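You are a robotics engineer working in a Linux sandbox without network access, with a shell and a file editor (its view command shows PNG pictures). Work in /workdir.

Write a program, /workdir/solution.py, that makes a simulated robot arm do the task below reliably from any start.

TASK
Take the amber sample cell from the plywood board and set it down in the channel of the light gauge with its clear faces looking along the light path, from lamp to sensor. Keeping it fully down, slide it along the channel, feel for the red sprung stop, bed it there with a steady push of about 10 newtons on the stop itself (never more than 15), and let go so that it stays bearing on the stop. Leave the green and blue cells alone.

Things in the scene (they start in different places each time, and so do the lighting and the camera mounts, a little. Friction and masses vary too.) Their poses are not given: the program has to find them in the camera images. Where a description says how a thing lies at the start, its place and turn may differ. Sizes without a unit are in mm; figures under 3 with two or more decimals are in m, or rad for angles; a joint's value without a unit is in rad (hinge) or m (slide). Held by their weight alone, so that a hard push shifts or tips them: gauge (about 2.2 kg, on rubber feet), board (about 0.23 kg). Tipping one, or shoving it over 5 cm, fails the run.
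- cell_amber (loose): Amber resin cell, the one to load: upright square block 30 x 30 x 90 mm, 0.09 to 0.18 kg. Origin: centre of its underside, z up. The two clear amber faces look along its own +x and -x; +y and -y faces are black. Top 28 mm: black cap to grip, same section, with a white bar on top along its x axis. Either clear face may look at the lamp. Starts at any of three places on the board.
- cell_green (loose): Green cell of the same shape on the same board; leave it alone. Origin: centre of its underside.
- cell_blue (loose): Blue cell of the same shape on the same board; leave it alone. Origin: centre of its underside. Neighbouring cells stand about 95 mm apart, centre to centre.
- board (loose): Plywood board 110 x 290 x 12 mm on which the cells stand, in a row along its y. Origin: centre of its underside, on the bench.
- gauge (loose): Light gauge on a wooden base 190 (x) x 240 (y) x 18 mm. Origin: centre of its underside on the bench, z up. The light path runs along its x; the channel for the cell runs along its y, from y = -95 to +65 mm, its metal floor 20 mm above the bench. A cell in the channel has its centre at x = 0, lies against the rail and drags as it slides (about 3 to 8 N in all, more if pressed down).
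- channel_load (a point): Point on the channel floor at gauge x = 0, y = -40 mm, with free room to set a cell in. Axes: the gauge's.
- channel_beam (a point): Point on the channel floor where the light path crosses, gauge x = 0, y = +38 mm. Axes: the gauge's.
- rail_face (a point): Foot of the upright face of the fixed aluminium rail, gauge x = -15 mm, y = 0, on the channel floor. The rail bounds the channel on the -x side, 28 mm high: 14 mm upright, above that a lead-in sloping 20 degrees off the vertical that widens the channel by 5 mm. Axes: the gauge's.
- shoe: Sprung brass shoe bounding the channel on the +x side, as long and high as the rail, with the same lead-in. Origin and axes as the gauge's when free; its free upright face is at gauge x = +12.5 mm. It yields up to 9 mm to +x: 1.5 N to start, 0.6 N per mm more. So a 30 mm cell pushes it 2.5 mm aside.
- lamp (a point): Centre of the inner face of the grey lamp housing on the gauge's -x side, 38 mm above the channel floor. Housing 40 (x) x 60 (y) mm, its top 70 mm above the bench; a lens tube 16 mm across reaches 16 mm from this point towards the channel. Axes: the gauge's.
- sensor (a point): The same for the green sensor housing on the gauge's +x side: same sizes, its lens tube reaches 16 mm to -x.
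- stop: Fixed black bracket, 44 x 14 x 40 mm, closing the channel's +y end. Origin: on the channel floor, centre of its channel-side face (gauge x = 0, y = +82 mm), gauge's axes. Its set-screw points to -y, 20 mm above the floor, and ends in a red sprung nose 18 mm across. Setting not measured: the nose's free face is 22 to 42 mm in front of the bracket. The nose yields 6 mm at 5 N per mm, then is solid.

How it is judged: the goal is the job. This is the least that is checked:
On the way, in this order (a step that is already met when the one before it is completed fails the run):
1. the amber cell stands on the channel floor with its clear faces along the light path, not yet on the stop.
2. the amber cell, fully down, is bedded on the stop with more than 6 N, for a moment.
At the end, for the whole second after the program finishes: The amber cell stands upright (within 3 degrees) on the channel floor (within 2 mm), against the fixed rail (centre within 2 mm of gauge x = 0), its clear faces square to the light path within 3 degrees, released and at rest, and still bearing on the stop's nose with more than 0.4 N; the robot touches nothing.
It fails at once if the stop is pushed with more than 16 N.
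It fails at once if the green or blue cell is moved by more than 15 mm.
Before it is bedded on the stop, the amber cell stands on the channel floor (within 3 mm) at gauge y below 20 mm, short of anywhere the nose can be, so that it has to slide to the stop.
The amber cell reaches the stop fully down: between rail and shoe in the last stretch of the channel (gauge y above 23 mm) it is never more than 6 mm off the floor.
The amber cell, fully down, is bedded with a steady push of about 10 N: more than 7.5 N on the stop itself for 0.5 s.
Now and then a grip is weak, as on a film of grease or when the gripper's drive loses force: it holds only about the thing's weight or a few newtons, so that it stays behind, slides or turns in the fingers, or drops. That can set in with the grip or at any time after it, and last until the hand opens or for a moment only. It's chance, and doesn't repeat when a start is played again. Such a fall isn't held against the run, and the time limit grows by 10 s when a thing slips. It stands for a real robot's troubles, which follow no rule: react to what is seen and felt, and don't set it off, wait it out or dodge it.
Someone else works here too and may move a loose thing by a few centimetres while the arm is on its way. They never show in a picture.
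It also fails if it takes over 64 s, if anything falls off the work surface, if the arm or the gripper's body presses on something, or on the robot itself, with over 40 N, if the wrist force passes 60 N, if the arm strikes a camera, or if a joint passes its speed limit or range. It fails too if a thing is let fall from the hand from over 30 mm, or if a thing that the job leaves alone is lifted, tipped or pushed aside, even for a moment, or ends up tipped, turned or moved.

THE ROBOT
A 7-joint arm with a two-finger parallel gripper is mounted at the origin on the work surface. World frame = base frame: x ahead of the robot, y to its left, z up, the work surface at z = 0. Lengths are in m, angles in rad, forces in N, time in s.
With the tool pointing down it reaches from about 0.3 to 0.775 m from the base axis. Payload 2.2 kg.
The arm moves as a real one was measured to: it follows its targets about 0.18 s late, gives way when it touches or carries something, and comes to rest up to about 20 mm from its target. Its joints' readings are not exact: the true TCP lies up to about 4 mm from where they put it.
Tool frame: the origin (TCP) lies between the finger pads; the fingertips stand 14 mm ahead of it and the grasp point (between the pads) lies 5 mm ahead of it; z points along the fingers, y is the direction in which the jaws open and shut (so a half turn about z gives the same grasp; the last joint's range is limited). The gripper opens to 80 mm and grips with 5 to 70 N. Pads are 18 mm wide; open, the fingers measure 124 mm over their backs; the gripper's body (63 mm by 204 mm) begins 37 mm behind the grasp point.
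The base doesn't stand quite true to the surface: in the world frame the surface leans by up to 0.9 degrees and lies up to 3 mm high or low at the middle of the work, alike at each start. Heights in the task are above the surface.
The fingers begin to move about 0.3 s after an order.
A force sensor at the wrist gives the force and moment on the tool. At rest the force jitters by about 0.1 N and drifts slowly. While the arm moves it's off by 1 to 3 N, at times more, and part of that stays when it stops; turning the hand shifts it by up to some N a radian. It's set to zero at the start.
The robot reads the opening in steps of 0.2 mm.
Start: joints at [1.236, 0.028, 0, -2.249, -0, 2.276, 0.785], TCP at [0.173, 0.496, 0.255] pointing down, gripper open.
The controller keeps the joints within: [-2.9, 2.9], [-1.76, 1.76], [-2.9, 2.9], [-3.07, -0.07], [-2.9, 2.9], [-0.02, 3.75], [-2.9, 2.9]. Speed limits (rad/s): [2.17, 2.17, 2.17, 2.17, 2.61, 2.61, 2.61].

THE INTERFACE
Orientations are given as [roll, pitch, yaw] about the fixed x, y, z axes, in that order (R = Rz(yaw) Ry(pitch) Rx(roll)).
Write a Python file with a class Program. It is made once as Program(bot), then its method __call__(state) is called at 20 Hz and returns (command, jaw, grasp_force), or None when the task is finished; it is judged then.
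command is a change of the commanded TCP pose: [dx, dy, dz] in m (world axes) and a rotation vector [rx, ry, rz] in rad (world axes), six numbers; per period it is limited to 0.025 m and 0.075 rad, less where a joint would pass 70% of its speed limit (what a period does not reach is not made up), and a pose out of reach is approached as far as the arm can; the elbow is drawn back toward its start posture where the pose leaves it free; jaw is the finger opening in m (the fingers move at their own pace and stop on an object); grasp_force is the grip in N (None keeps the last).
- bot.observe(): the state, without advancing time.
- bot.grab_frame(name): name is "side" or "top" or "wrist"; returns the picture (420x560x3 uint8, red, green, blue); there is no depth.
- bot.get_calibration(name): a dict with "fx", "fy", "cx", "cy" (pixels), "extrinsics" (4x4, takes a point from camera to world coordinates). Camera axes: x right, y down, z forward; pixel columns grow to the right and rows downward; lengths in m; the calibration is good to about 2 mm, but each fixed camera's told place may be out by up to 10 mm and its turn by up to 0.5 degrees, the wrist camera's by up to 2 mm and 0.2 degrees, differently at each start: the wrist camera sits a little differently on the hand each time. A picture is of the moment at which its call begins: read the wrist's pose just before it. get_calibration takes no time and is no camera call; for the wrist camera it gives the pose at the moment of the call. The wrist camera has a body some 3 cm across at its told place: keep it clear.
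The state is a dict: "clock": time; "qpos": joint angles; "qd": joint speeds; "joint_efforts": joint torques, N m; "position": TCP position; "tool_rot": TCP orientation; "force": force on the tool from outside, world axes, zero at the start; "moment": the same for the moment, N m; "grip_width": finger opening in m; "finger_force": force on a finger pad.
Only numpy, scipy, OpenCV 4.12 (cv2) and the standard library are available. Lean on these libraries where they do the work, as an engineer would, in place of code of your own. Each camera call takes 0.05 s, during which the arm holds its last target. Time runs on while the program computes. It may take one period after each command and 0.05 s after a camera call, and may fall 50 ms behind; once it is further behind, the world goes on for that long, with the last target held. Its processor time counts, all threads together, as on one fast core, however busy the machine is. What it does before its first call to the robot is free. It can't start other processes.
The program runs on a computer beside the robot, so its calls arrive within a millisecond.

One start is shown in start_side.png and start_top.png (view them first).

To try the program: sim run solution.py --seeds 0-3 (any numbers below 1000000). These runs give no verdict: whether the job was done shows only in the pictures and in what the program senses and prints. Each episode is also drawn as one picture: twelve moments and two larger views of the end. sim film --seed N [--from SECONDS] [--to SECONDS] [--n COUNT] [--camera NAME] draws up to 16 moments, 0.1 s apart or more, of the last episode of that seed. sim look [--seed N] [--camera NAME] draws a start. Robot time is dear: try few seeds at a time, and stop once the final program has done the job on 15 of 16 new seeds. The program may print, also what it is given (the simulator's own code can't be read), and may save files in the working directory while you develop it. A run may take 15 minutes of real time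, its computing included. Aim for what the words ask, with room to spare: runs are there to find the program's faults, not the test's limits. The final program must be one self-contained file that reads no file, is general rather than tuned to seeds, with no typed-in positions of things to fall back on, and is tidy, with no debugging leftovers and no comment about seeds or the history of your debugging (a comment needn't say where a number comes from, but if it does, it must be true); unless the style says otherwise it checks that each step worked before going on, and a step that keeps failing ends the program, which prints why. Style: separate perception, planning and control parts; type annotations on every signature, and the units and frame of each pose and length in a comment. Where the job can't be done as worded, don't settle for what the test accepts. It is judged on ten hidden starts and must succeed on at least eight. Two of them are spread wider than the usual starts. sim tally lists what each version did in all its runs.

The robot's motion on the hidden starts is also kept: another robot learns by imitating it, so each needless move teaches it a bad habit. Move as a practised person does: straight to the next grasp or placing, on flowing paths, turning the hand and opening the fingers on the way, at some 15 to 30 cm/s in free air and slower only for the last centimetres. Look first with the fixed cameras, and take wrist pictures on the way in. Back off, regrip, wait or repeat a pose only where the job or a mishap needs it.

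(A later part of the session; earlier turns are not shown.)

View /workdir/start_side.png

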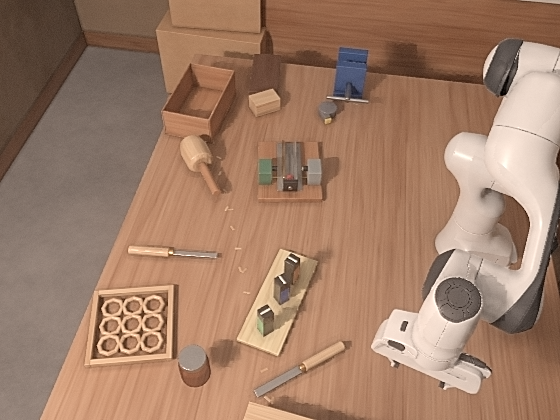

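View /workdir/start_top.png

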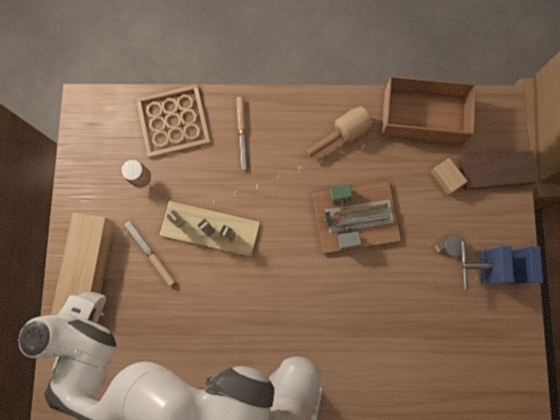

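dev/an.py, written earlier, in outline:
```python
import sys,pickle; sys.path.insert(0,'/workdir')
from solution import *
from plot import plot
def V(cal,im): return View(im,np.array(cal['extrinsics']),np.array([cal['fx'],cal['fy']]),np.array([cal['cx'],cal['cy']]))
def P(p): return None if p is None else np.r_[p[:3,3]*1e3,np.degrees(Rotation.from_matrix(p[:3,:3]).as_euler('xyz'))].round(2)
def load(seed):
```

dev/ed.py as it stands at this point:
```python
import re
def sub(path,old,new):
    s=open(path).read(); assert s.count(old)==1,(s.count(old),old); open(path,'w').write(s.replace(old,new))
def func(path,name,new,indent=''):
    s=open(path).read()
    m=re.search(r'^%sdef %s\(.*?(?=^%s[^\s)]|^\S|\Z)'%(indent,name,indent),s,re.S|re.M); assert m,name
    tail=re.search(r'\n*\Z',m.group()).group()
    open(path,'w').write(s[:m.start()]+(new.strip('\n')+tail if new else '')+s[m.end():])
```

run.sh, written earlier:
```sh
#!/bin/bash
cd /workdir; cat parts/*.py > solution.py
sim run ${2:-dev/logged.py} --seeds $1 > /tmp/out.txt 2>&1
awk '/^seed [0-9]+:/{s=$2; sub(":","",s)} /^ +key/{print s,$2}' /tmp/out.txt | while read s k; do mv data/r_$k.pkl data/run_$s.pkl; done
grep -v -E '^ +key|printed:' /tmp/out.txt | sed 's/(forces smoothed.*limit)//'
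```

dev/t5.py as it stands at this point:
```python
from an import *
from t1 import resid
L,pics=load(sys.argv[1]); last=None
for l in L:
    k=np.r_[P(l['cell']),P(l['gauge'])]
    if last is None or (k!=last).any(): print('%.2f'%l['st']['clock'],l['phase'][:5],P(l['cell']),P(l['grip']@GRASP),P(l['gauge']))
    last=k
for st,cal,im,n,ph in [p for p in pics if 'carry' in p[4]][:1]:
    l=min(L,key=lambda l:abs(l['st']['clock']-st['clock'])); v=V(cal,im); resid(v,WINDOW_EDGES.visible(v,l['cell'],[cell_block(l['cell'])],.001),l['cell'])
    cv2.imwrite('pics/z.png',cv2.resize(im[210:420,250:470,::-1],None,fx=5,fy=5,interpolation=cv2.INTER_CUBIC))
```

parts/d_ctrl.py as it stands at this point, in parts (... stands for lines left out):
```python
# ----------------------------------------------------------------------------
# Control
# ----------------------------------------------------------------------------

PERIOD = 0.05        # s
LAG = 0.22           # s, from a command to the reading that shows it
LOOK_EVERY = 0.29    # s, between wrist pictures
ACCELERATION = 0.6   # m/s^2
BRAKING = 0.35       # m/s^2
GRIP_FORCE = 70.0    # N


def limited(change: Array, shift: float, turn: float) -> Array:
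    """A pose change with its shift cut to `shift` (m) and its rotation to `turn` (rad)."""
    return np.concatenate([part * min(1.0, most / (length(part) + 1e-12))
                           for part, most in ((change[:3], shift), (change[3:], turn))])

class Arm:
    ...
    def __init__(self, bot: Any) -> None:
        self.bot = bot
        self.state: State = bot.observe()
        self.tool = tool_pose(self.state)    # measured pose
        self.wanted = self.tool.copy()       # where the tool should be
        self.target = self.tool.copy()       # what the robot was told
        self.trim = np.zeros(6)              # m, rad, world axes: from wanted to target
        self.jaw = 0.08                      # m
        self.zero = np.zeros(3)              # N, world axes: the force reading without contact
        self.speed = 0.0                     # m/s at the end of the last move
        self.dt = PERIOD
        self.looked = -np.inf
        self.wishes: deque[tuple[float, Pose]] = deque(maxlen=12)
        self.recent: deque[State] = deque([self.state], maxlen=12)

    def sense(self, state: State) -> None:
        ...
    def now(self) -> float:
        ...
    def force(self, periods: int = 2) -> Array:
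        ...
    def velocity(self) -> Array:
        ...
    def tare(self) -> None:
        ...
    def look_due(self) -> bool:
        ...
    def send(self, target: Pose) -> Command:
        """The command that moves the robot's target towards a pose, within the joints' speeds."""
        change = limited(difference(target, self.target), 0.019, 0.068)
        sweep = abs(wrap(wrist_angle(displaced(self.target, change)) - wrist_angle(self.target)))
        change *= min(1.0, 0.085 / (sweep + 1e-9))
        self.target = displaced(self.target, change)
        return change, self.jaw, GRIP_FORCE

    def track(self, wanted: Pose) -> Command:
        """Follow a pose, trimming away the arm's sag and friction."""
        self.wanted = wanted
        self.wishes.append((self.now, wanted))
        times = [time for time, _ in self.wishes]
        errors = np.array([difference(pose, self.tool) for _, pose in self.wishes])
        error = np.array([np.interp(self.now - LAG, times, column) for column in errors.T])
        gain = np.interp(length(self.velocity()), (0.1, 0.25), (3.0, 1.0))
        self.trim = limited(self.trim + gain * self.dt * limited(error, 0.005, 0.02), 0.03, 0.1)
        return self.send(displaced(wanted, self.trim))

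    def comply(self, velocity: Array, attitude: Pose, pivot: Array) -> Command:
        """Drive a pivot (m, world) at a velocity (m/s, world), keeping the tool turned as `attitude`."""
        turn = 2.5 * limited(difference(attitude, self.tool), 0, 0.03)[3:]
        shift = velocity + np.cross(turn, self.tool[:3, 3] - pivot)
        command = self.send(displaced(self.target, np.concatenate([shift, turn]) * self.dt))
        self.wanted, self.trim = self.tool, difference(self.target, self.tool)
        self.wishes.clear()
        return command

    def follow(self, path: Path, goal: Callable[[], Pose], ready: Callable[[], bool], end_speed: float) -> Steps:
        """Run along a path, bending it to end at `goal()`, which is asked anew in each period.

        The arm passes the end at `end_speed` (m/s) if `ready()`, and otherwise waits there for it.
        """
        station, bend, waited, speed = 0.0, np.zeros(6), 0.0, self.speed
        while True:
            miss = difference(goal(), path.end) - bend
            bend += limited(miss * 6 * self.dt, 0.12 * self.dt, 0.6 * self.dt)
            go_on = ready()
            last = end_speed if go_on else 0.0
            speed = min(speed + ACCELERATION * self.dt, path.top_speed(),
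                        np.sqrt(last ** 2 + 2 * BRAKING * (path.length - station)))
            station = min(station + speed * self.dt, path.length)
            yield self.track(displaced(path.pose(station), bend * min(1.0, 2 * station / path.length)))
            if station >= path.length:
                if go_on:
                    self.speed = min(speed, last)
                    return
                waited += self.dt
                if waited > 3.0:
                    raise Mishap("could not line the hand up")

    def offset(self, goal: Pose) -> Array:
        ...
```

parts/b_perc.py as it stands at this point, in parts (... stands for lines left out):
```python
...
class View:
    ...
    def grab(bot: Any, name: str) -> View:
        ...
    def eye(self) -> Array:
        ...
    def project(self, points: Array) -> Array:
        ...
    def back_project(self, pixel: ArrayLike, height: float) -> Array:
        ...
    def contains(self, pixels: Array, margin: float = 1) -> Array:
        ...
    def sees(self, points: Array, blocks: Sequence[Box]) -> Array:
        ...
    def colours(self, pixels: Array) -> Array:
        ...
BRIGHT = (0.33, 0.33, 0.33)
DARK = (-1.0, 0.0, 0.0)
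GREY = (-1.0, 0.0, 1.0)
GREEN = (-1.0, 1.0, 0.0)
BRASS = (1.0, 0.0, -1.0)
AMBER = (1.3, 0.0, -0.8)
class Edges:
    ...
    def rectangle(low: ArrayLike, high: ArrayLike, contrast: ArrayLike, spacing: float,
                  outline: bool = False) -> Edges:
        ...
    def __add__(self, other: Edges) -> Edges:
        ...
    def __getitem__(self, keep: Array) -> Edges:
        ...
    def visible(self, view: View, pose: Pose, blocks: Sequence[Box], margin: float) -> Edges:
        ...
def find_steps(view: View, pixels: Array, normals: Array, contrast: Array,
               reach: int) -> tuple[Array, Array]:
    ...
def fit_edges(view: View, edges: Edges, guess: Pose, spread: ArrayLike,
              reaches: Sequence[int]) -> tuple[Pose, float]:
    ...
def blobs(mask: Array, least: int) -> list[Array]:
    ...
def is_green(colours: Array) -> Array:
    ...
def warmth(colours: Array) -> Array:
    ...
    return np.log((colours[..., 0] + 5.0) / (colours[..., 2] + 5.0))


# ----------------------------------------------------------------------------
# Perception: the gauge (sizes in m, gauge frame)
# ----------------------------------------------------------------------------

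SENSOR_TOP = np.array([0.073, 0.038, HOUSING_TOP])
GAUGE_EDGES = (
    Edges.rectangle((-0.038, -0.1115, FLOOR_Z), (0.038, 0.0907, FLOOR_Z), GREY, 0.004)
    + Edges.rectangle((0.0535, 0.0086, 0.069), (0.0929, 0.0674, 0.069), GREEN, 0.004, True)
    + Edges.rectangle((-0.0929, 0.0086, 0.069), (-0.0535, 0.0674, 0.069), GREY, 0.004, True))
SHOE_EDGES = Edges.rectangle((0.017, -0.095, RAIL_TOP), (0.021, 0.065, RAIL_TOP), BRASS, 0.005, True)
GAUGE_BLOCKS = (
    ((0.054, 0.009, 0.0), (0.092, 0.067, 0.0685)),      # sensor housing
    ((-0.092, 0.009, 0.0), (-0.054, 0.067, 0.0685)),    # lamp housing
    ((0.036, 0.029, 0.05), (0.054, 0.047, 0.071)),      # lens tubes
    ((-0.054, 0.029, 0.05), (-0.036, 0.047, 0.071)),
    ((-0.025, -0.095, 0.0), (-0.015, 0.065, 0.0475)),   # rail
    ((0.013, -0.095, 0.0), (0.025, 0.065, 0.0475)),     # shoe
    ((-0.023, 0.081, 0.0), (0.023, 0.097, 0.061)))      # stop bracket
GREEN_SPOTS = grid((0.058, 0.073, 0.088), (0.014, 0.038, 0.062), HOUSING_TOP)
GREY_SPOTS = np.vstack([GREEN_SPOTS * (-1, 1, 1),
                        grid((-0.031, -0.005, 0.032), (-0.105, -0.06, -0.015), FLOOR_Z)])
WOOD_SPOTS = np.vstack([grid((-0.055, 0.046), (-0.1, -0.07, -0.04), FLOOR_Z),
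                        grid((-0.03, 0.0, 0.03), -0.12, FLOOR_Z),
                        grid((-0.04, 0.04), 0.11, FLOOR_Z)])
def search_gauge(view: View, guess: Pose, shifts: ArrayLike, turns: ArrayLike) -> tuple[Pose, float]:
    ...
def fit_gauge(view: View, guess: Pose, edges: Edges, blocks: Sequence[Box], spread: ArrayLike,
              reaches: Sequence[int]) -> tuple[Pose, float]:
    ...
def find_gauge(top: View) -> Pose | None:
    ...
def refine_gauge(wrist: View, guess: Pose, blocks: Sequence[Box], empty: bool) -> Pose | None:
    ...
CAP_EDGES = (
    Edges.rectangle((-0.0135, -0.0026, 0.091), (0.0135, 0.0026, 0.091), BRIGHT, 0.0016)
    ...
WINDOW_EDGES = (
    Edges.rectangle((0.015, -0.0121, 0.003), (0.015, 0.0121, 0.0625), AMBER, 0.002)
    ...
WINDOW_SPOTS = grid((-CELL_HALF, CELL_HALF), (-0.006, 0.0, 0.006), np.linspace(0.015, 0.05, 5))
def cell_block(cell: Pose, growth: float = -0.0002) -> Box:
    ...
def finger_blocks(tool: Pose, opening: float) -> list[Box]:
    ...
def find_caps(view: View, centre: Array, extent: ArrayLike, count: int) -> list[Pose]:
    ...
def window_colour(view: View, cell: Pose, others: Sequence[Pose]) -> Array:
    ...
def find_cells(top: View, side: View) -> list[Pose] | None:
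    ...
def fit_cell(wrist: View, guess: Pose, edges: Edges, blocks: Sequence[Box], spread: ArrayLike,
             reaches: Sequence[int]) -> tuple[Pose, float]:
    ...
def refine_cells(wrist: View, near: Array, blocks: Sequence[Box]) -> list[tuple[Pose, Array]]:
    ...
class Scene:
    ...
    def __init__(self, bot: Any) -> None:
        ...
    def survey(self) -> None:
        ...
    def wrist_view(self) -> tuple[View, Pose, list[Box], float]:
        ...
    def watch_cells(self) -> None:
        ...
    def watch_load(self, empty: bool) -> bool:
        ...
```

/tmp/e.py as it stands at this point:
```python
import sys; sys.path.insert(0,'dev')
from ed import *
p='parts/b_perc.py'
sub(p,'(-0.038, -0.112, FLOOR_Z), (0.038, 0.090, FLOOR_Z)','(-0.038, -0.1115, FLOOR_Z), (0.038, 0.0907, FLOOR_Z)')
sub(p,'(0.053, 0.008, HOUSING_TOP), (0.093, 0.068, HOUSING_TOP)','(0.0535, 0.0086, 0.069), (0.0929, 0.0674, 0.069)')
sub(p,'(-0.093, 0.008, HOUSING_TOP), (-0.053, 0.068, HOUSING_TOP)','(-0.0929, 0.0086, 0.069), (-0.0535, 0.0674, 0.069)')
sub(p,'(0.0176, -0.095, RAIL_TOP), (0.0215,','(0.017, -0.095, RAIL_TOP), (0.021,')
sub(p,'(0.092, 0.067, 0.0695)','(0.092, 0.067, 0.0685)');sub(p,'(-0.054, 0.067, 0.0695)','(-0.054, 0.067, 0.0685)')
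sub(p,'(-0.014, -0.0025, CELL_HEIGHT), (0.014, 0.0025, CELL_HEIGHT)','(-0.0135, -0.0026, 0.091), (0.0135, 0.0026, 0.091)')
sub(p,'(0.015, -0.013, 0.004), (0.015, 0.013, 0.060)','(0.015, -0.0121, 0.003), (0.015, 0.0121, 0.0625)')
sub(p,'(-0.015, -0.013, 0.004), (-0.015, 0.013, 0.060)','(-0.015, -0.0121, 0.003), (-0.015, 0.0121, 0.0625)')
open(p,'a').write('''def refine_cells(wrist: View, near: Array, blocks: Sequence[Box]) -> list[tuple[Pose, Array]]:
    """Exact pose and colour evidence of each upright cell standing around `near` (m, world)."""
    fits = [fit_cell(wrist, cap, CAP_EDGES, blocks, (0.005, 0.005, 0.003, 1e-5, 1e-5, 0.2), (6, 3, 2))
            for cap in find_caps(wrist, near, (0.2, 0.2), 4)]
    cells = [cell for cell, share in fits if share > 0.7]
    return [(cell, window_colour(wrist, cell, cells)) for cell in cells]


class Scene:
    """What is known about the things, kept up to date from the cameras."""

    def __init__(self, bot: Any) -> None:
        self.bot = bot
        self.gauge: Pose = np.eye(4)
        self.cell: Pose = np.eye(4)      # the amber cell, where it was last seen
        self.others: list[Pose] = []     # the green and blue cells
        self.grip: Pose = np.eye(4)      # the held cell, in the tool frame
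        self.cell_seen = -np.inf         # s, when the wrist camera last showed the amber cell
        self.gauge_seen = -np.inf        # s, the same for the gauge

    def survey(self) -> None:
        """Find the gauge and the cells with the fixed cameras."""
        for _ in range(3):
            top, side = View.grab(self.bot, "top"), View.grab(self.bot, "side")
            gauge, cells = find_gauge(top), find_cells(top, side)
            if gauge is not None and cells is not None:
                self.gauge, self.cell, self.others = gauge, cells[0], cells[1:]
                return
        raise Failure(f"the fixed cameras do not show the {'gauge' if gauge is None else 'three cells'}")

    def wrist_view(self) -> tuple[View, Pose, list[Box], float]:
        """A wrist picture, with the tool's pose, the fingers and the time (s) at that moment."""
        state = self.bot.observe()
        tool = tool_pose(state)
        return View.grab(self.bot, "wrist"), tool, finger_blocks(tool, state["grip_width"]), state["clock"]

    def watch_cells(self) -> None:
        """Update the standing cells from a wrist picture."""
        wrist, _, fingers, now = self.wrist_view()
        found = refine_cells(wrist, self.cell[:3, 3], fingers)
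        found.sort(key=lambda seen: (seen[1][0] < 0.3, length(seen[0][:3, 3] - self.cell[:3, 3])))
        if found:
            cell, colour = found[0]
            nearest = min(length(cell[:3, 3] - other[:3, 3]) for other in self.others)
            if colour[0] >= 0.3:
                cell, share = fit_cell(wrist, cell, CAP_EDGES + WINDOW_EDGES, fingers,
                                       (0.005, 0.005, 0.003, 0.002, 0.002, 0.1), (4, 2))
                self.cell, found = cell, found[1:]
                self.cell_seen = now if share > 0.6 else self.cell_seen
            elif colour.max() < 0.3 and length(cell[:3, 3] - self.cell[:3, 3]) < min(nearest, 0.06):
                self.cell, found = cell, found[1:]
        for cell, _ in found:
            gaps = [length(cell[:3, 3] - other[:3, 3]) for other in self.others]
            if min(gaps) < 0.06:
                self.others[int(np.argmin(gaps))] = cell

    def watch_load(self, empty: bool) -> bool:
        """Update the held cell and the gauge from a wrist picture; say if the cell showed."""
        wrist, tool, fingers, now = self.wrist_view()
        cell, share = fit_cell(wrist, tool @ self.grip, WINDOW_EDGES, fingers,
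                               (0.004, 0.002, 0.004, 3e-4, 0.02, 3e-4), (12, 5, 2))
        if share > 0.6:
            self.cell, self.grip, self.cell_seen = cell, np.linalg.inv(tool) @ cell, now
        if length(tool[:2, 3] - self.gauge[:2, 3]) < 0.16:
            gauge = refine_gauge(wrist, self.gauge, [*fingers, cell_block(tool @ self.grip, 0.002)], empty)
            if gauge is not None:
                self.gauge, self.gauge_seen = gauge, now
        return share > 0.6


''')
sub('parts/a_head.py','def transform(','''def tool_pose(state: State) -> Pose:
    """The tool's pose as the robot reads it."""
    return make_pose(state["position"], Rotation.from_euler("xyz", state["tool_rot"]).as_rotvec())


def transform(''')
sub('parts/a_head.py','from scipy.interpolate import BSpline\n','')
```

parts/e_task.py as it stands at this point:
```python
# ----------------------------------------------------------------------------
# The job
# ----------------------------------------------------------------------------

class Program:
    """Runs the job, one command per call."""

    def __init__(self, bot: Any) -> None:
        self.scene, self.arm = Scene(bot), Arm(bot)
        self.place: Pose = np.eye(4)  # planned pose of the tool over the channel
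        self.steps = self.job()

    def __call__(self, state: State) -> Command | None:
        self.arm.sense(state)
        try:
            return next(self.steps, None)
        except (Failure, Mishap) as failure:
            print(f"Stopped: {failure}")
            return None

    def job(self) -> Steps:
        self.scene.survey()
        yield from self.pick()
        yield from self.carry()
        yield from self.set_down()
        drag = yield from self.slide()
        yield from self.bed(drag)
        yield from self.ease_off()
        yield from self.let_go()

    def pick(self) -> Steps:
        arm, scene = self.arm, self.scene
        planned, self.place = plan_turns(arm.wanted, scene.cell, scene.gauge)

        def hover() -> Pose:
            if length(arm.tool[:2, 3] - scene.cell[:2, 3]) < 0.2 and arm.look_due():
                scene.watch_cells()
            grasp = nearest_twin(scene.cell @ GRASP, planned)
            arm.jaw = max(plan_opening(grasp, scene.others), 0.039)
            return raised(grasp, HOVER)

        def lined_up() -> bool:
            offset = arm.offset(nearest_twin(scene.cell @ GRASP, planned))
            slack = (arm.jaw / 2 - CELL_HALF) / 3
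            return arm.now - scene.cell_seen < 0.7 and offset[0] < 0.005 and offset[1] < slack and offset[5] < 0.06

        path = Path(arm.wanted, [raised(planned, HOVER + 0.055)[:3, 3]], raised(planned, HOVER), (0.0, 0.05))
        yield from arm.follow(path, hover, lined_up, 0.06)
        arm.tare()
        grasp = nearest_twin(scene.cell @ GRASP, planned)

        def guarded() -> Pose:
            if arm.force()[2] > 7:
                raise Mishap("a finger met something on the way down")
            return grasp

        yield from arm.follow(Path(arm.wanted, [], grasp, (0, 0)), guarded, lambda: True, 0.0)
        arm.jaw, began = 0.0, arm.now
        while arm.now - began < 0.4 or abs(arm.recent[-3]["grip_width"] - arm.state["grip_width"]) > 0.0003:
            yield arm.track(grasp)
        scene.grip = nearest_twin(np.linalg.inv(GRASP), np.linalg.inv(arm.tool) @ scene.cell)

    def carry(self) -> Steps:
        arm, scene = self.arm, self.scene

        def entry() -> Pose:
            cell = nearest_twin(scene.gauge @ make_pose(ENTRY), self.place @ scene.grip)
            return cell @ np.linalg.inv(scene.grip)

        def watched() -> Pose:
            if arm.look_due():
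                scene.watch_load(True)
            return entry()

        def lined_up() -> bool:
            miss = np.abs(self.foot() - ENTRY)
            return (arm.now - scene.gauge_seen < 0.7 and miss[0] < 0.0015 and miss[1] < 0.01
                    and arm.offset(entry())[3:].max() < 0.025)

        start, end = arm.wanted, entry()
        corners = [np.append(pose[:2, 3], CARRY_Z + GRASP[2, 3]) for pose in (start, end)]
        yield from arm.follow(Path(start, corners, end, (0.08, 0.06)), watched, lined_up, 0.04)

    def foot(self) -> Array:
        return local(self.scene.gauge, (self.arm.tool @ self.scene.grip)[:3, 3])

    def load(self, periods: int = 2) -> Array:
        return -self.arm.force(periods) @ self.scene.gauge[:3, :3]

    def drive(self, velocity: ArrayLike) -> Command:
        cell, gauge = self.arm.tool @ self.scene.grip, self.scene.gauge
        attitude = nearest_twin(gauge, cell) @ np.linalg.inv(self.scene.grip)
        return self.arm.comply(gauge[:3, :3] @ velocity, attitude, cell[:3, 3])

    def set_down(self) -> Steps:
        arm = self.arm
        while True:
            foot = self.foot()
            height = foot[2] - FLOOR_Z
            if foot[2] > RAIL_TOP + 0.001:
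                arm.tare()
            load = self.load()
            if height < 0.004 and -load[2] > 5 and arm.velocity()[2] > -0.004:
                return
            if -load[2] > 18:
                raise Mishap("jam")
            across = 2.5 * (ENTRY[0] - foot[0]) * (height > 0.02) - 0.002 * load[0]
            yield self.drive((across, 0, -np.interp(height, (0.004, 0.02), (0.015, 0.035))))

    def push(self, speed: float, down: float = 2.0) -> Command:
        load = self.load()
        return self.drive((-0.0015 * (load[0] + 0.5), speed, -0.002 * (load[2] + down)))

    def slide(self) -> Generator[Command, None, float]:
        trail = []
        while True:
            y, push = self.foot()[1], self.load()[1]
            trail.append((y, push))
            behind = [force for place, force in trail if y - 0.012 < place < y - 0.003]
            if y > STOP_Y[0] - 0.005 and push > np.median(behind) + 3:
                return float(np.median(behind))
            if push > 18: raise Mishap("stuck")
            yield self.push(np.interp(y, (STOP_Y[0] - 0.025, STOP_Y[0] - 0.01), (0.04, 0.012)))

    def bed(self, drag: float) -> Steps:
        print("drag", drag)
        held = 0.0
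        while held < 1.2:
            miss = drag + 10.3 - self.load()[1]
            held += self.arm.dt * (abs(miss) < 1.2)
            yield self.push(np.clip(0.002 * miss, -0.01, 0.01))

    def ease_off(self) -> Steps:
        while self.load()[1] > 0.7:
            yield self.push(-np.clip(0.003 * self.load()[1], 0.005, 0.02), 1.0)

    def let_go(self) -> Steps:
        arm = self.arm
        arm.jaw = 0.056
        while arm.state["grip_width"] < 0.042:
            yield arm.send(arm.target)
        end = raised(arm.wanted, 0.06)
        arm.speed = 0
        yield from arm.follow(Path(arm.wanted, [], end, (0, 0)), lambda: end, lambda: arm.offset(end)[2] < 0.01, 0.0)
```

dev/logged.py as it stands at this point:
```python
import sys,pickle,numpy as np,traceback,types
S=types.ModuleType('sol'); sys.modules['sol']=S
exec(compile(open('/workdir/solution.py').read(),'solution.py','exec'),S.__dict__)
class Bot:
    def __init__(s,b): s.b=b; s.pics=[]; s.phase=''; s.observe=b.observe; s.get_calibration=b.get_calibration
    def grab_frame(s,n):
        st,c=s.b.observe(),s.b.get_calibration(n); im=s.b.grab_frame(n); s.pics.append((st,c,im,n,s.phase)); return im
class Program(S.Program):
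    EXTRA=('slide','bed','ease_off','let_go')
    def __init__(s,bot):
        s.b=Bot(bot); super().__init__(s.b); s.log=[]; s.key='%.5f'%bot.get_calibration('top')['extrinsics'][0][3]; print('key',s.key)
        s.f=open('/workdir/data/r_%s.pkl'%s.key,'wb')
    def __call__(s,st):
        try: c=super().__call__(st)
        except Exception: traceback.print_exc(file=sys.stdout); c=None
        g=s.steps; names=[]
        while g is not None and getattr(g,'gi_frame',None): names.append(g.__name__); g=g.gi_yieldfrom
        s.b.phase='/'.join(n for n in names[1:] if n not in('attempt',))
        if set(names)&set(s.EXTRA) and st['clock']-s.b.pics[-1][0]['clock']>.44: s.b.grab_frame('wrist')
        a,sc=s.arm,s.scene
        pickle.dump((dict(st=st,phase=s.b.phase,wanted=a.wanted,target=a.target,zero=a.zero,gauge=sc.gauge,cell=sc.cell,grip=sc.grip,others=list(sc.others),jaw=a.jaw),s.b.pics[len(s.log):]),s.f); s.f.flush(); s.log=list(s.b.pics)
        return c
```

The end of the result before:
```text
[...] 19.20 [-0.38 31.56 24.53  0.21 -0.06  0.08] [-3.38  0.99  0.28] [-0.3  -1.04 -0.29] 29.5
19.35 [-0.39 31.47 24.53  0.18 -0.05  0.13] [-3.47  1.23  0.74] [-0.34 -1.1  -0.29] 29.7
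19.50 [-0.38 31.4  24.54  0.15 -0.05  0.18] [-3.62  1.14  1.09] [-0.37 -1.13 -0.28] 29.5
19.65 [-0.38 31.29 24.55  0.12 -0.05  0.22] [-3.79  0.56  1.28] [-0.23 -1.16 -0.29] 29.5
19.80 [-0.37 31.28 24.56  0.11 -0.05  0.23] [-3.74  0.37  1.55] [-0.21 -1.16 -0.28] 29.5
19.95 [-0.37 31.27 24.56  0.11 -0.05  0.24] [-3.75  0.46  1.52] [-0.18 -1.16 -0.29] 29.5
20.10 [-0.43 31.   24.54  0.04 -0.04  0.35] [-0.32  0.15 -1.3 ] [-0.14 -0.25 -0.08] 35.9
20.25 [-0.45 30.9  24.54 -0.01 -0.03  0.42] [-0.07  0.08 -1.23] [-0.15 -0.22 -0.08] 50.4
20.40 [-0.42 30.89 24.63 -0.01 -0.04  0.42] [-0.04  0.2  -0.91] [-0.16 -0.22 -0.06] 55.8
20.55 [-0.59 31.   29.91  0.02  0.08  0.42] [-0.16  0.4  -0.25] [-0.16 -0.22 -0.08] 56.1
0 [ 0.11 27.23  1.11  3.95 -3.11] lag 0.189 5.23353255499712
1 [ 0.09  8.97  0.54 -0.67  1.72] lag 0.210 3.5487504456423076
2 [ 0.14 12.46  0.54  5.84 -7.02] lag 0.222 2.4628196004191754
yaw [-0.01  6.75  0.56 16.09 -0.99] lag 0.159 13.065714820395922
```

```bash
cd /workdir; sed -i 's/0\.0121/0.01185/g' parts/b_perc.py; cat parts/*.py > solution.py; cat > dev/t7.py <<'E'
from an import *
L,pics=load(sys.argv[1]); l=L[-1]; ims=[]
for st,cal,im,n,ph in pics[-2:]:
    v=V(cal,im); b=finger_blocks(tool_pose(st),st['grip_width'])
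    c=l['gauge']@make_pose((0,.029,.02))
    g,s=fit_gauge(v,l['gauge'],GAUGE_EDGES,b+[cell_block(c,.004)],(.01,.01,.004,.001,.001,.02),(10,4,2,2))
    c,s=fit_cell(v,c,CAP_EDGES+WINDOW_EDGES,b+[Box(g,*k) for k in GAUGE_BLOCKS],(.005,.005,.005,.1,.1,.1),(16,10,5,2,2)); print(P(np.linalg.inv(g)@c),s)
for k in (-21,-12,-4,-3,-2,-1): ims.append(cv2.resize(pics[k][2][130:420,190:450,::-1],None,fx=2.2,fy=2.2,interpolation=cv2.INTER_CUBIC))
cv2.imwrite('pics/z.png',np.vstack([np.hstack(ims[:3]),np.hstack(ims[3:])]))
E
python3 dev/t7.py 0
```

View /workdir/pics/z.png

```text
[ 0.22 28.02 19.08  0.12 -0.82  4.23] 0.8225806451612904
[ 4.24 29.77 22.79  0.48 -3.54  0.38] 0.9223300970873787
```

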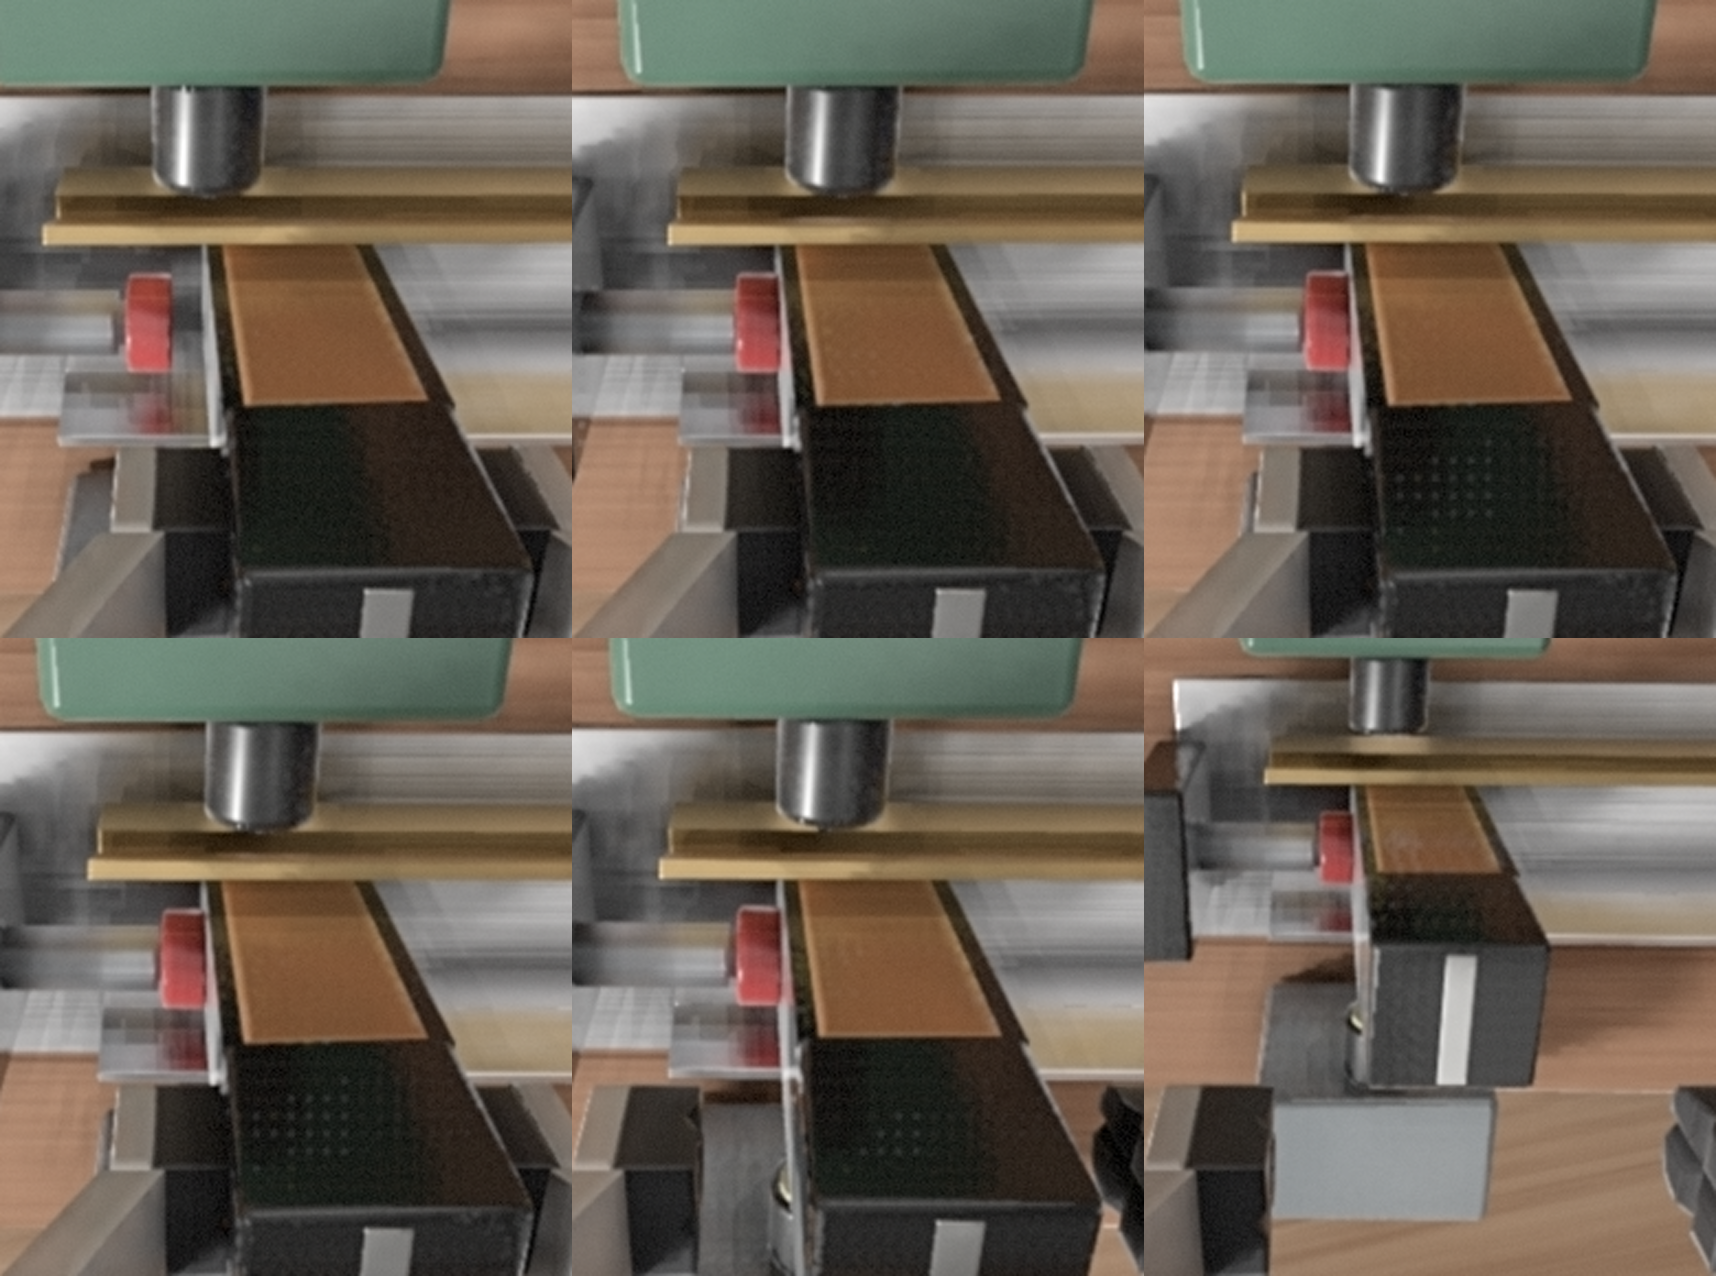

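```bash
cd /workdir; cat > dev/t8.py <<'E'
from an import *
DH=[(0,.333,0),(0,0,-1),(0,.316,1),(.0825,0,1),(-.0825,.384,-1),(0,0,1),(.088,0,1)]
def jac(q,p):
    T=np.eye(4);c=[]
    for (a,d,al),x in zip(DH,q):
        T=T@make_pose((a,0,0),(al*np.pi/2,0,0))@make_pose((0,0,d),UP*x); c.append(np.r_[np.cross(T[:3,2],p-T[:3,3]),T[:3,2]])
    return np.array(c).T,local(T,p)
log,_=pickle.load(open('data/probe1.pkl','rb')); R0=tool_pose(log[0][0]); runs=[]
def tg(c): T=make_pose(rotvec=UP*(c[3]-heading(R0)))@R0; T[:3,3]=c[:3]; return T
runs.append([(s,tg(c)) for s,c in log])
for k in sys.argv[1:]: runs.append([(l['st'],l['target']) for l in load(k)[0] if l['phase'].startswith('pick/') and l['st']['clock']<5])
A,B,O,W=[],[],[],[]
for r in runs:
    t=np.array([s['clock'] for s,_ in r]); q=np.array([s['qpos'] for s,_ in r]); qd=np.gradient(q,t,axis=0); qdd=np.gradient(qd,t,axis=0)
    for i,(s,_) in enumerate(r):
        if i<6: continue
        J,pp=jac(q[i],s['position']); E=np.array([difference(T,tool_pose(s)) for _,T in r[i-6:i+1]]); e=np.array([np.interp(t[i]-.2,t[i-6:i+1],c) for c in E.T])
        if length(J[:3]@qd[i])<.004: continue
        A.append(np.hstack([J*np.tanh(qd[i]/.004),J*qd[i],J*qdd[i],J])); B.append(e); O.append(np.r_[t[i],qd[i]])
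A,B=np.array(A),np.array(B); w=np.array([1,1,1,.3,.3,.3])
x=np.linalg.lstsq((A*w[:,None]).reshape(-1,28),(B*w).ravel(),rcond=1e-5)[0]; print(pp*1e3); print(x.reshape(4,7)*1e3); print(B.std(0)*1e3,(B-A@x).std(0)*1e3)
print((np.array(O)*[1,*[100]*7])[::8])
E
python3 dev/t8.py 0
```

```text
[ -0.   -0.  205.6]
[[  3.54   4.42   3.14   3.71   9.05  10.98  17.13]
 [ 13.03 107.59  30.05 111.91  84.85 133.42  45.27]
 [ -1.2    3.99   3.46   0.05  -6.77   1.71  -0.34]
 [ 14.57  -5.2  -17.56   3.12   7.51 -12.22  -5.39]]
[ 6.01  4.28  4.13 10.73  7.6  10.19] [2.8  2.02 2.36 7.3  6.73 5.67]
[[  0.36  -1.07   0.    -6.13  -2.32  -0.     0.01  -0.  ]
 [  0.81 -18.59  -0.11 -15.89 -11.53  -0.    10.46  -7.6 ]
 [  1.26 -26.32  -0.   -18.54  -6.85   0.     8.36 -13.8 ]
 [  1.71 -37.46  21.7  -17.23  11.89   8.68   8.4  -24.85]
 [  2.11 -40.06  37.59  -5.63  38.06  16.54   0.   -19.15]
 [  2.56 -22.61  26.33   0.08  31.21   6.09  -3.87  -3.09]
 [  3.01  -7.1    1.85   8.77   3.32  -0.    -0.58  -0.  ]
 [  4.61  -5.46   2.89   5.78   0.    -0.96  -0.     0.01]
 [  5.01  -4.43  11.26   4.95   0.    -1.71   9.15  -0.  ]
 [  6.31  -1.17 -23.5    0.96   8.62  -4.7  -29.61   3.33]
 [  6.71  -6.93  -1.45   0.02  -0.9   -0.36  -1.22   2.05]
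 [  7.16 -16.91 -15.47  -9.46 -21.95  -0.     2.96   1.52]
 [  7.61 -23.32 -14.35 -12.86 -20.6   -0.     5.87  -0.  ]
 [  8.06 -34.83  -2.82 -14.87  -3.97  -0.     0.53  -0.44]
 [  8.46 -36.26  -0.    -9.93   0.78   3.3    0.2   -5.44]
 [  8.91 -22.84  11.8   -0.    14.46   3.51  -0.    -0.32]
 [  9.36  -6.91   0.93   8.38   1.64   0.    -0.    -0.  ]
 [ 10.46  -7.41   7.12   7.62  -0.     0.     0.5   -0.  ]
 [ 10.86  -5.92  19.05   6.8   -0.     0.    15.11  -0.01]
 [ 12.31  -3.6    5.64   3.66   0.    -0.92   5.9   -0.  ]
 [ 12.71  -2.94   6.1    3.07   0.    -0.85   6.14  -0.  ]
 [ 13.11  -2.51   5.98   2.61  -0.    -0.8    6.06  -0.  ]
 [ 13.51  -1.89   2.05   1.89   0.01  -1.11   1.69   0.  ]
 [ 14.76  -0.    -0.01   3.85  -0.    -1.77   0.06   4.91]
 [ 15.16   0.12   0.     3.29  -0.    -1.48   0.01   4.6 ]
 [ 15.56   3.13  -0.     1.32  -0.96  -1.     0.9    5.08]
 [ 15.96   3.11   0.     1.11  -0.97  -0.86   0.89   4.83]
 [ 16.36   3.31   0.01   0.95  -0.87  -0.74   0.8    4.76]
 [ 17.06   0.68  -0.     0.28  -0.16  -0.2    0.16   1.08]
 [ 17.46   0.61   0.     0.22  -0.16  -0.16   0.14   0.96]
 [ 17.86   0.68   0.     0.19  -0.16  -0.14   0.14   0.97]
 [ 18.26   0.7   -0.     0.17  -0.15  -0.12   0.14   0.95]
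 [ 18.66   0.72  -0.     0.14  -0.15  -0.11   0.13   0.94]
 [ 19.06   0.75   0.01   0.12  -0.14  -0.09   0.13   0.93]
 [ 21.71  -0.77   0.    -0.    -0.     0.     0.    -0.01]
 [ 22.11  -0.71  -0.    -0.07  -0.     0.    -0.     0.  ]
 [ 22.51  -0.73  -0.    -0.06  -0.     0.     0.01  -0.  ]
 [ 22.91  -0.75  -0.    -0.05   0.    -0.14   0.     0.  ]
 [ 23.31  -0.77   0.    -0.03   0.    -0.16   0.    -0.  ]
 [  0.6  -26.69  -0.96 -22.51 -16.11  -0.    14.21 -24.1 ]
 [  1.   -31.19  -0.29 -22.12  -8.95   0.    10.73 -27.69]
 [  1.4  -34.23   8.94 -17.02   0.34   2.59  11.07 -27.88]
 [  1.85 -29.16  30.5   -6.13  29.74  14.21   0.   -18.77]
 [  2.35 -29.53  44.95   0.    41.35  12.49  -1.5  -12.16]
 [  2.8   -5.11  13.35   9.45   3.52   0.18  10.51  17.33]
 [  3.25 -10.26   7.65  11.62  -0.     0.    14.27   4.75]]
```

```bash
cd /workdir; cat >> dev/t8.py <<'E'
r=runs[0]; t=np.array([s['clock'] for s,_ in r]); q=np.array([s['qpos'] for s,_ in r]); qd=np.gradient(q,t,axis=0)
for i in range(10,270,16):
    J,_=jac(q[i],r[i][0]['position']); n=np.linalg.svd(J)[2][-1]; print('%.1f k=%.3f'%(t[i],n@qd[i]/(n@(q[0]-q[i]))),end='; ')
E
python3 dev/t8.py | tail -1
```

```text
0.6 k=3.450; 1.5 k=-2.861; 2.4 k=-1.315; 3.2 k=-0.791; 4.0 k=-0.434; 4.9 k=-0.264; 5.7 k=-0.171; 6.5 k=-0.104; 7.4 k=-0.157; 8.3 k=-0.190; 9.2 k=-0.102; 10.0 k=-0.137; 10.8 k=-0.106; 11.6 k=-0.067; 12.5 k=-0.051; 13.3 k=-0.037; 14.1 k=-0.025;
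```

```bash
cd /workdir; cat > /tmp/e.py <<'E'
import sys; sys.path.insert(0,'dev')
from ed import *
p='parts/d_ctrl.py'
sub(p,'''BRAKING = 0.35       # m/s^2
GRIP_FORCE = 70.0    # N
''','''BRAKING = 2.6        # 1/s, speed per distance still to go
GRIP_FORCE = 70.0    # N
# Per joint: offset along x (m), offset along z (m) and twist (quarter turns), from its parent.
LINKS = ((0, 0.333, 0), (0, 0, -1), (0, 0.316, 1), (0.0825, 0, 1), (-0.0825, 0.384, -1), (0, 0, 1), (0.088, 0, 1))
JOINT_DRAG = np.array([3.5, 4.2, 3.1, 3.7, 8.0, 10.0, 15.0]) * 1e-3  # rad by which friction holds each back


def jacobian(state: State) -> Array:
    """The tool's motion (m, rad; world axes) per rad of each joint."""
    frame, columns = np.eye(4), []
    for (out, up, twist), angle in zip(LINKS, state["qpos"]):
        frame = frame @ make_pose((out, 0, 0), (twist * np.pi / 2, 0, 0)) @ make_pose(UP * up, UP * angle)
        columns.append(np.append(np.cross(frame[:3, 2], state["position"] - frame[:3, 3]), frame[:3, 2]))
    return np.array(columns).T
''')
sub(p,'LAG = 0.22 ','LAG = 0.24 ')
sub(p,'''        self.jaw = 0.08 ''','''        self.rubbing = np.zeros(7)           # from -1 to 1: the way each joint last moved
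        self.jaw = 0.08 ''')
func(p,'track','''
    def track(self, wanted: Pose) -> Command:
        """Follow a pose, leading the joints by their friction and trimming away what error remains."""
        motion, drift = jacobian(self.state), self.state["qpos"] - list(self.recent)[-2:][0]["qpos"]
        turns = drift + np.linalg.pinv(motion) @ (difference(wanted, self.wanted) - motion @ drift)
        rubbing = np.clip(self.rubbing + np.clip(turns / 0.001, -0.7, 0.7), -1, 1)
        self.trim = self.trim + motion @ (JOINT_DRAG * (rubbing - self.rubbing))
        self.wanted, self.rubbing = wanted, rubbing
        self.wishes.append((self.bot.observe()["clock"], wanted))
        times = [time for time, _ in self.wishes]
        errors = np.array([difference(pose, self.tool) for _, pose in self.wishes])
        error = np.array([np.interp(self.now - LAG, times, column) for column in errors.T])
        gain = np.interp(length(self.velocity()), (0.1, 0.25), (3.0, 1.0))
        self.trim = limited(self.trim + gain * self.dt * limited(error, 0.005, 0.02), 0.05, 0.2)
        return self.send(displaced(wanted, self.trim))
''','    ')
sub(p,'''np.sqrt(last ** 2 + 2 * BRAKING * (path.length - station)))''','''max(last, 0.02 + BRAKING * (path.length - station)))''')
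sub(p,'self.speed = min(speed, last)','self.speed = 0.0 if waited else min(speed, last)')

p='parts/b_perc.py'
sub(p,'''# ----------------------------------------------------------------------------
# Perception: the cells''','''def find_nose(wrist: View, gauge: Pose) -> float | None:
    """Gauge y (m) of the back edge of the stop's red nose, to about 0.1 mm."""
    eye = local(gauge, wrist.eye)
    angles = np.arctan2(eye[2] - NOSE_Z, eye[0]) + np.linspace(-0.45, 0.45, 11)
    rim = np.column_stack([NOSE_RADIUS * np.cos(angles), 0 * angles, NOSE_Z + NOSE_RADIUS * np.sin(angles)])
    ys = np.arange(0.035, 0.080, 0.0001)
    colours = wrist.colours(wrist.project(transform(gauge, rim[:, None] + grid(0, ys, 0)))).mean(0)
    redness = colours[:, 0] - colours[:, 1]
    red = np.flatnonzero(redness > 0.5 * (colours.mean(1) + 5))
    if len(red) < 20:
        return None
    fall = np.clip(-gaussian_filter1d(redness, 4, order=1), 0, None) ** 2 + 1e-9
    return float(np.average(ys, weights=fall * (np.abs(ys - ys[red[-1]]) < 0.0013)))


# ----------------------------------------------------------------------------
# Perception: the cells''')
sub(p,'SENSOR_TOP = np','NOSE_Z, NOSE_RADIUS = 0.040, 0.009\nSENSOR_TOP = np')
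func(p,'watch_load','''
    def watch_load(self, in_channel: bool) -> None:
        """Update the held cell from a wrist picture, and the gauge or, once in its channel, its nose."""
        wrist, tool, fingers, now = self.wrist_view()
        walls = [Box(self.gauge, (x, -0.1, 0), (x + 0.01, 0.07, RAIL_TOP + 0.005)) for x in (0.017, -0.027)]
        cell, share = fit_cell(wrist, tool @ self.grip, WINDOW_EDGES, fingers + walls,
                               (0.004, 0.002, 0.004, 1e-5, 0.003 if in_channel else 0.03, 1e-5), (14, 7, 3, 2))
        if share > 0.6:
            moved = difference(cell, tool @ self.grip)
            self.cell, self.cell_seen = cell, now
            if not in_channel or length(moved[:3]) > 0.0025:
                self.grip = np.linalg.inv(tool) @ cell
        blocks = [*fingers, cell_block(tool @ self.grip, 0.003)]
        if in_channel:
            gauge, share = fit_gauge(wrist, self.gauge, GAUGE_EDGES, blocks,
                                     (0.01, 0.01, 0.004, 0.001, 0.001, 0.02), (10, 4, 2, 2))
            self.nose = find_nose(wrist, gauge) if share > 0.6 else None
        elif length(tool[:2, 3] - self.gauge[:2, 3]) < 0.16:
            gauge = refine_gauge(wrist, self.gauge, blocks, True)
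            if gauge is not None:
                self.gauge, self.gauge_seen = gauge, now
''','    ')
sub(p,'''        self.cell_seen = -np.inf ''','''        self.nose: float | None = None   # m, gauge y of the nose's back edge in the last picture
        self.cell_seen = -np.inf ''')

p='parts/e_task.py'
sub(p,'scene.watch_load(True)','''scene.watch_load(False)
            if arm.state["grip_width"] < 0.025: raise Mishap("lost")''')
sub(p,'''            foot = self.foot()
            height''','''            if arm.look_due():
                self.scene.watch_load(True)
            foot = self.foot()
            height''')
sub(p,'-0.0015 * (load[0] + 0.5), speed, -0.002 *','-0.0025 * (load[0] + 0.5), speed, -0.003 *')
sub(p,'''            trail.append((y, push))
''','''            trail.append((y, push))
            if self.arm.look_due():
                self.scene.watch_load(True)
                if 0 < y < 0.022: self.free = self.scene.nose
''')
func(p,'bed','''
    def bed(self, drag: float) -> Steps:
        print("drag", drag)
        held = 0.0
        while held < 1.1:
            miss = 0.8 * drag + 10.3 - self.load()[1]
            held += self.arm.dt * (abs(miss) < 1.2)
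            yield self.push(np.clip(0.005 * miss, -0.014, 0.014))
''','    ')
func(p,'ease_off','''
    def ease_off(self) -> Steps:
        while self.load()[1] > -8:
            self.scene.watch_load(True)
            excess = self.scene.nose - self.free - 0.0007
            if excess < 0: return
            for _ in range(2):
                yield self.push(-np.clip(0.003 + 8 * excess + 0.002 * max(self.load()[1], 0), 0, 0.035), 1.0)
''','    ')
sub('dev/logged.py',"EXTRA=('slide','bed','ease_off','let_go')","EXTRA=('bed','let_go')")
sub(p,'''        end = raised(arm.wanted, 0.06)''','''        for _ in range(50): yield arm.send(arm.target)
        end = raised(arm.wanted, 0.06)''')
E
python3 /tmp/e.py; dev/run.sh 0-3; python3 dev/nose.py 0 1 2 3; python3 dev/an.py 0
```

View /workdir/pics/p.png

```text
seed 0: ran (24.6 s)
  peaks : {'wrist_N': 14.56, 'joint_speed': 0.28}
    drag 5.553137860518401
seed 1: ran (24.8 s)
  peaks : {'wrist_N': 14.77, 'joint_speed': 0.45}
    drag 6.232995820997695
seed 2: ran (11.75 s)
  peaks : {'wrist_N': 18.04, 'joint_speed': 0.33}; upsets: ['gauge was moved 19 mm at 6.6 s']
    Stopped: jam
seed 3: ran (26.0 s)
  peaks : {'wrist_N': 13.52, 'joint_speed': 0.31}; upsets: ['gauge was moved 25 mm at 6.3 s']
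    drag 4.8360520146849
seed 0 drawn, picture: /workdir/pics/film_32_0.png
seed 1 drawn, picture: /workdir/pics/film_32_1.png
seed 2 drawn, picture: /workdir/pics/film_32_2.png
seed 3 drawn, picture: /workdir/pics/film_32_3.png
4 run
0 | free 51.81 | slide 0.0 -0.0 0.0 -0.2 0.2 2.4 3.8 | bed 6.9 9.6 10.0 10.6 10.6 11.1 | ease 10.4 10.2 10.7 10.1 9.6 9.4 9.2 8.6 7.4 6.7 7.3 7.2 6.4 6.6 6.5 6.3 6.4 6.1 5.2 4.7 4.2 4.1 3.2 | let_go 2.2 0.7 0.7 0.8 1.0 0.3 0.4 0.6 0.3
1 | free 60.55 | slide -1.1 -1.3 1.1 1.4 -1.8 0.9 nan -2.0 -1.1 0.6 | bed nan 10.4 11.0 11.6 11.6 | ease 12.0 11.3 nan 7.9 7.5 9.4 4.5 3.8 8.2 8.0 7.7 7.7 7.2 7.2 6.2 5.3 -0.5 -1.1 | let_go 2.0 2.2 2.3 2.4 2.3 2.3 2.3 1.9 2.2
2 | free nan | slide  | bed  | ease  | let_go 
3 | free 65.91 | slide 0.6 -0.0 0.0 -0.1 -0.2 -0.6 0.1 0.1 0.2 4.0 6.7 | bed 11.2 10.6 13.2 13.5 12.8 13.0 | ease 13.0 12.6 11.3 11.2 13.1 10.2 9.4 8.7 8.1 6.1 5.9 5.8 6.3 6.3 5.8 6.2 6.0 6.2 6.5 5.8 3.4 | let_go 0.7 -0.0 -0.0 0.1 0.1 -0.0 0.1 0.4 -0.7
/workdir/dev/nose.py:9: RuntimeWarning: invalid value encountered in scalar divide
  out.append((w*ys[lo:k[-1]+14]).sum()/w.sum())
/workdir/dev/nose.py:26: RuntimeWarning: All-NaN slice encountered
  R=series(seed); free=np.nanmedian([r[2] for r in R if 'slide' in r[1] and 8<r[4][1]<25] or [np.nan])
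```

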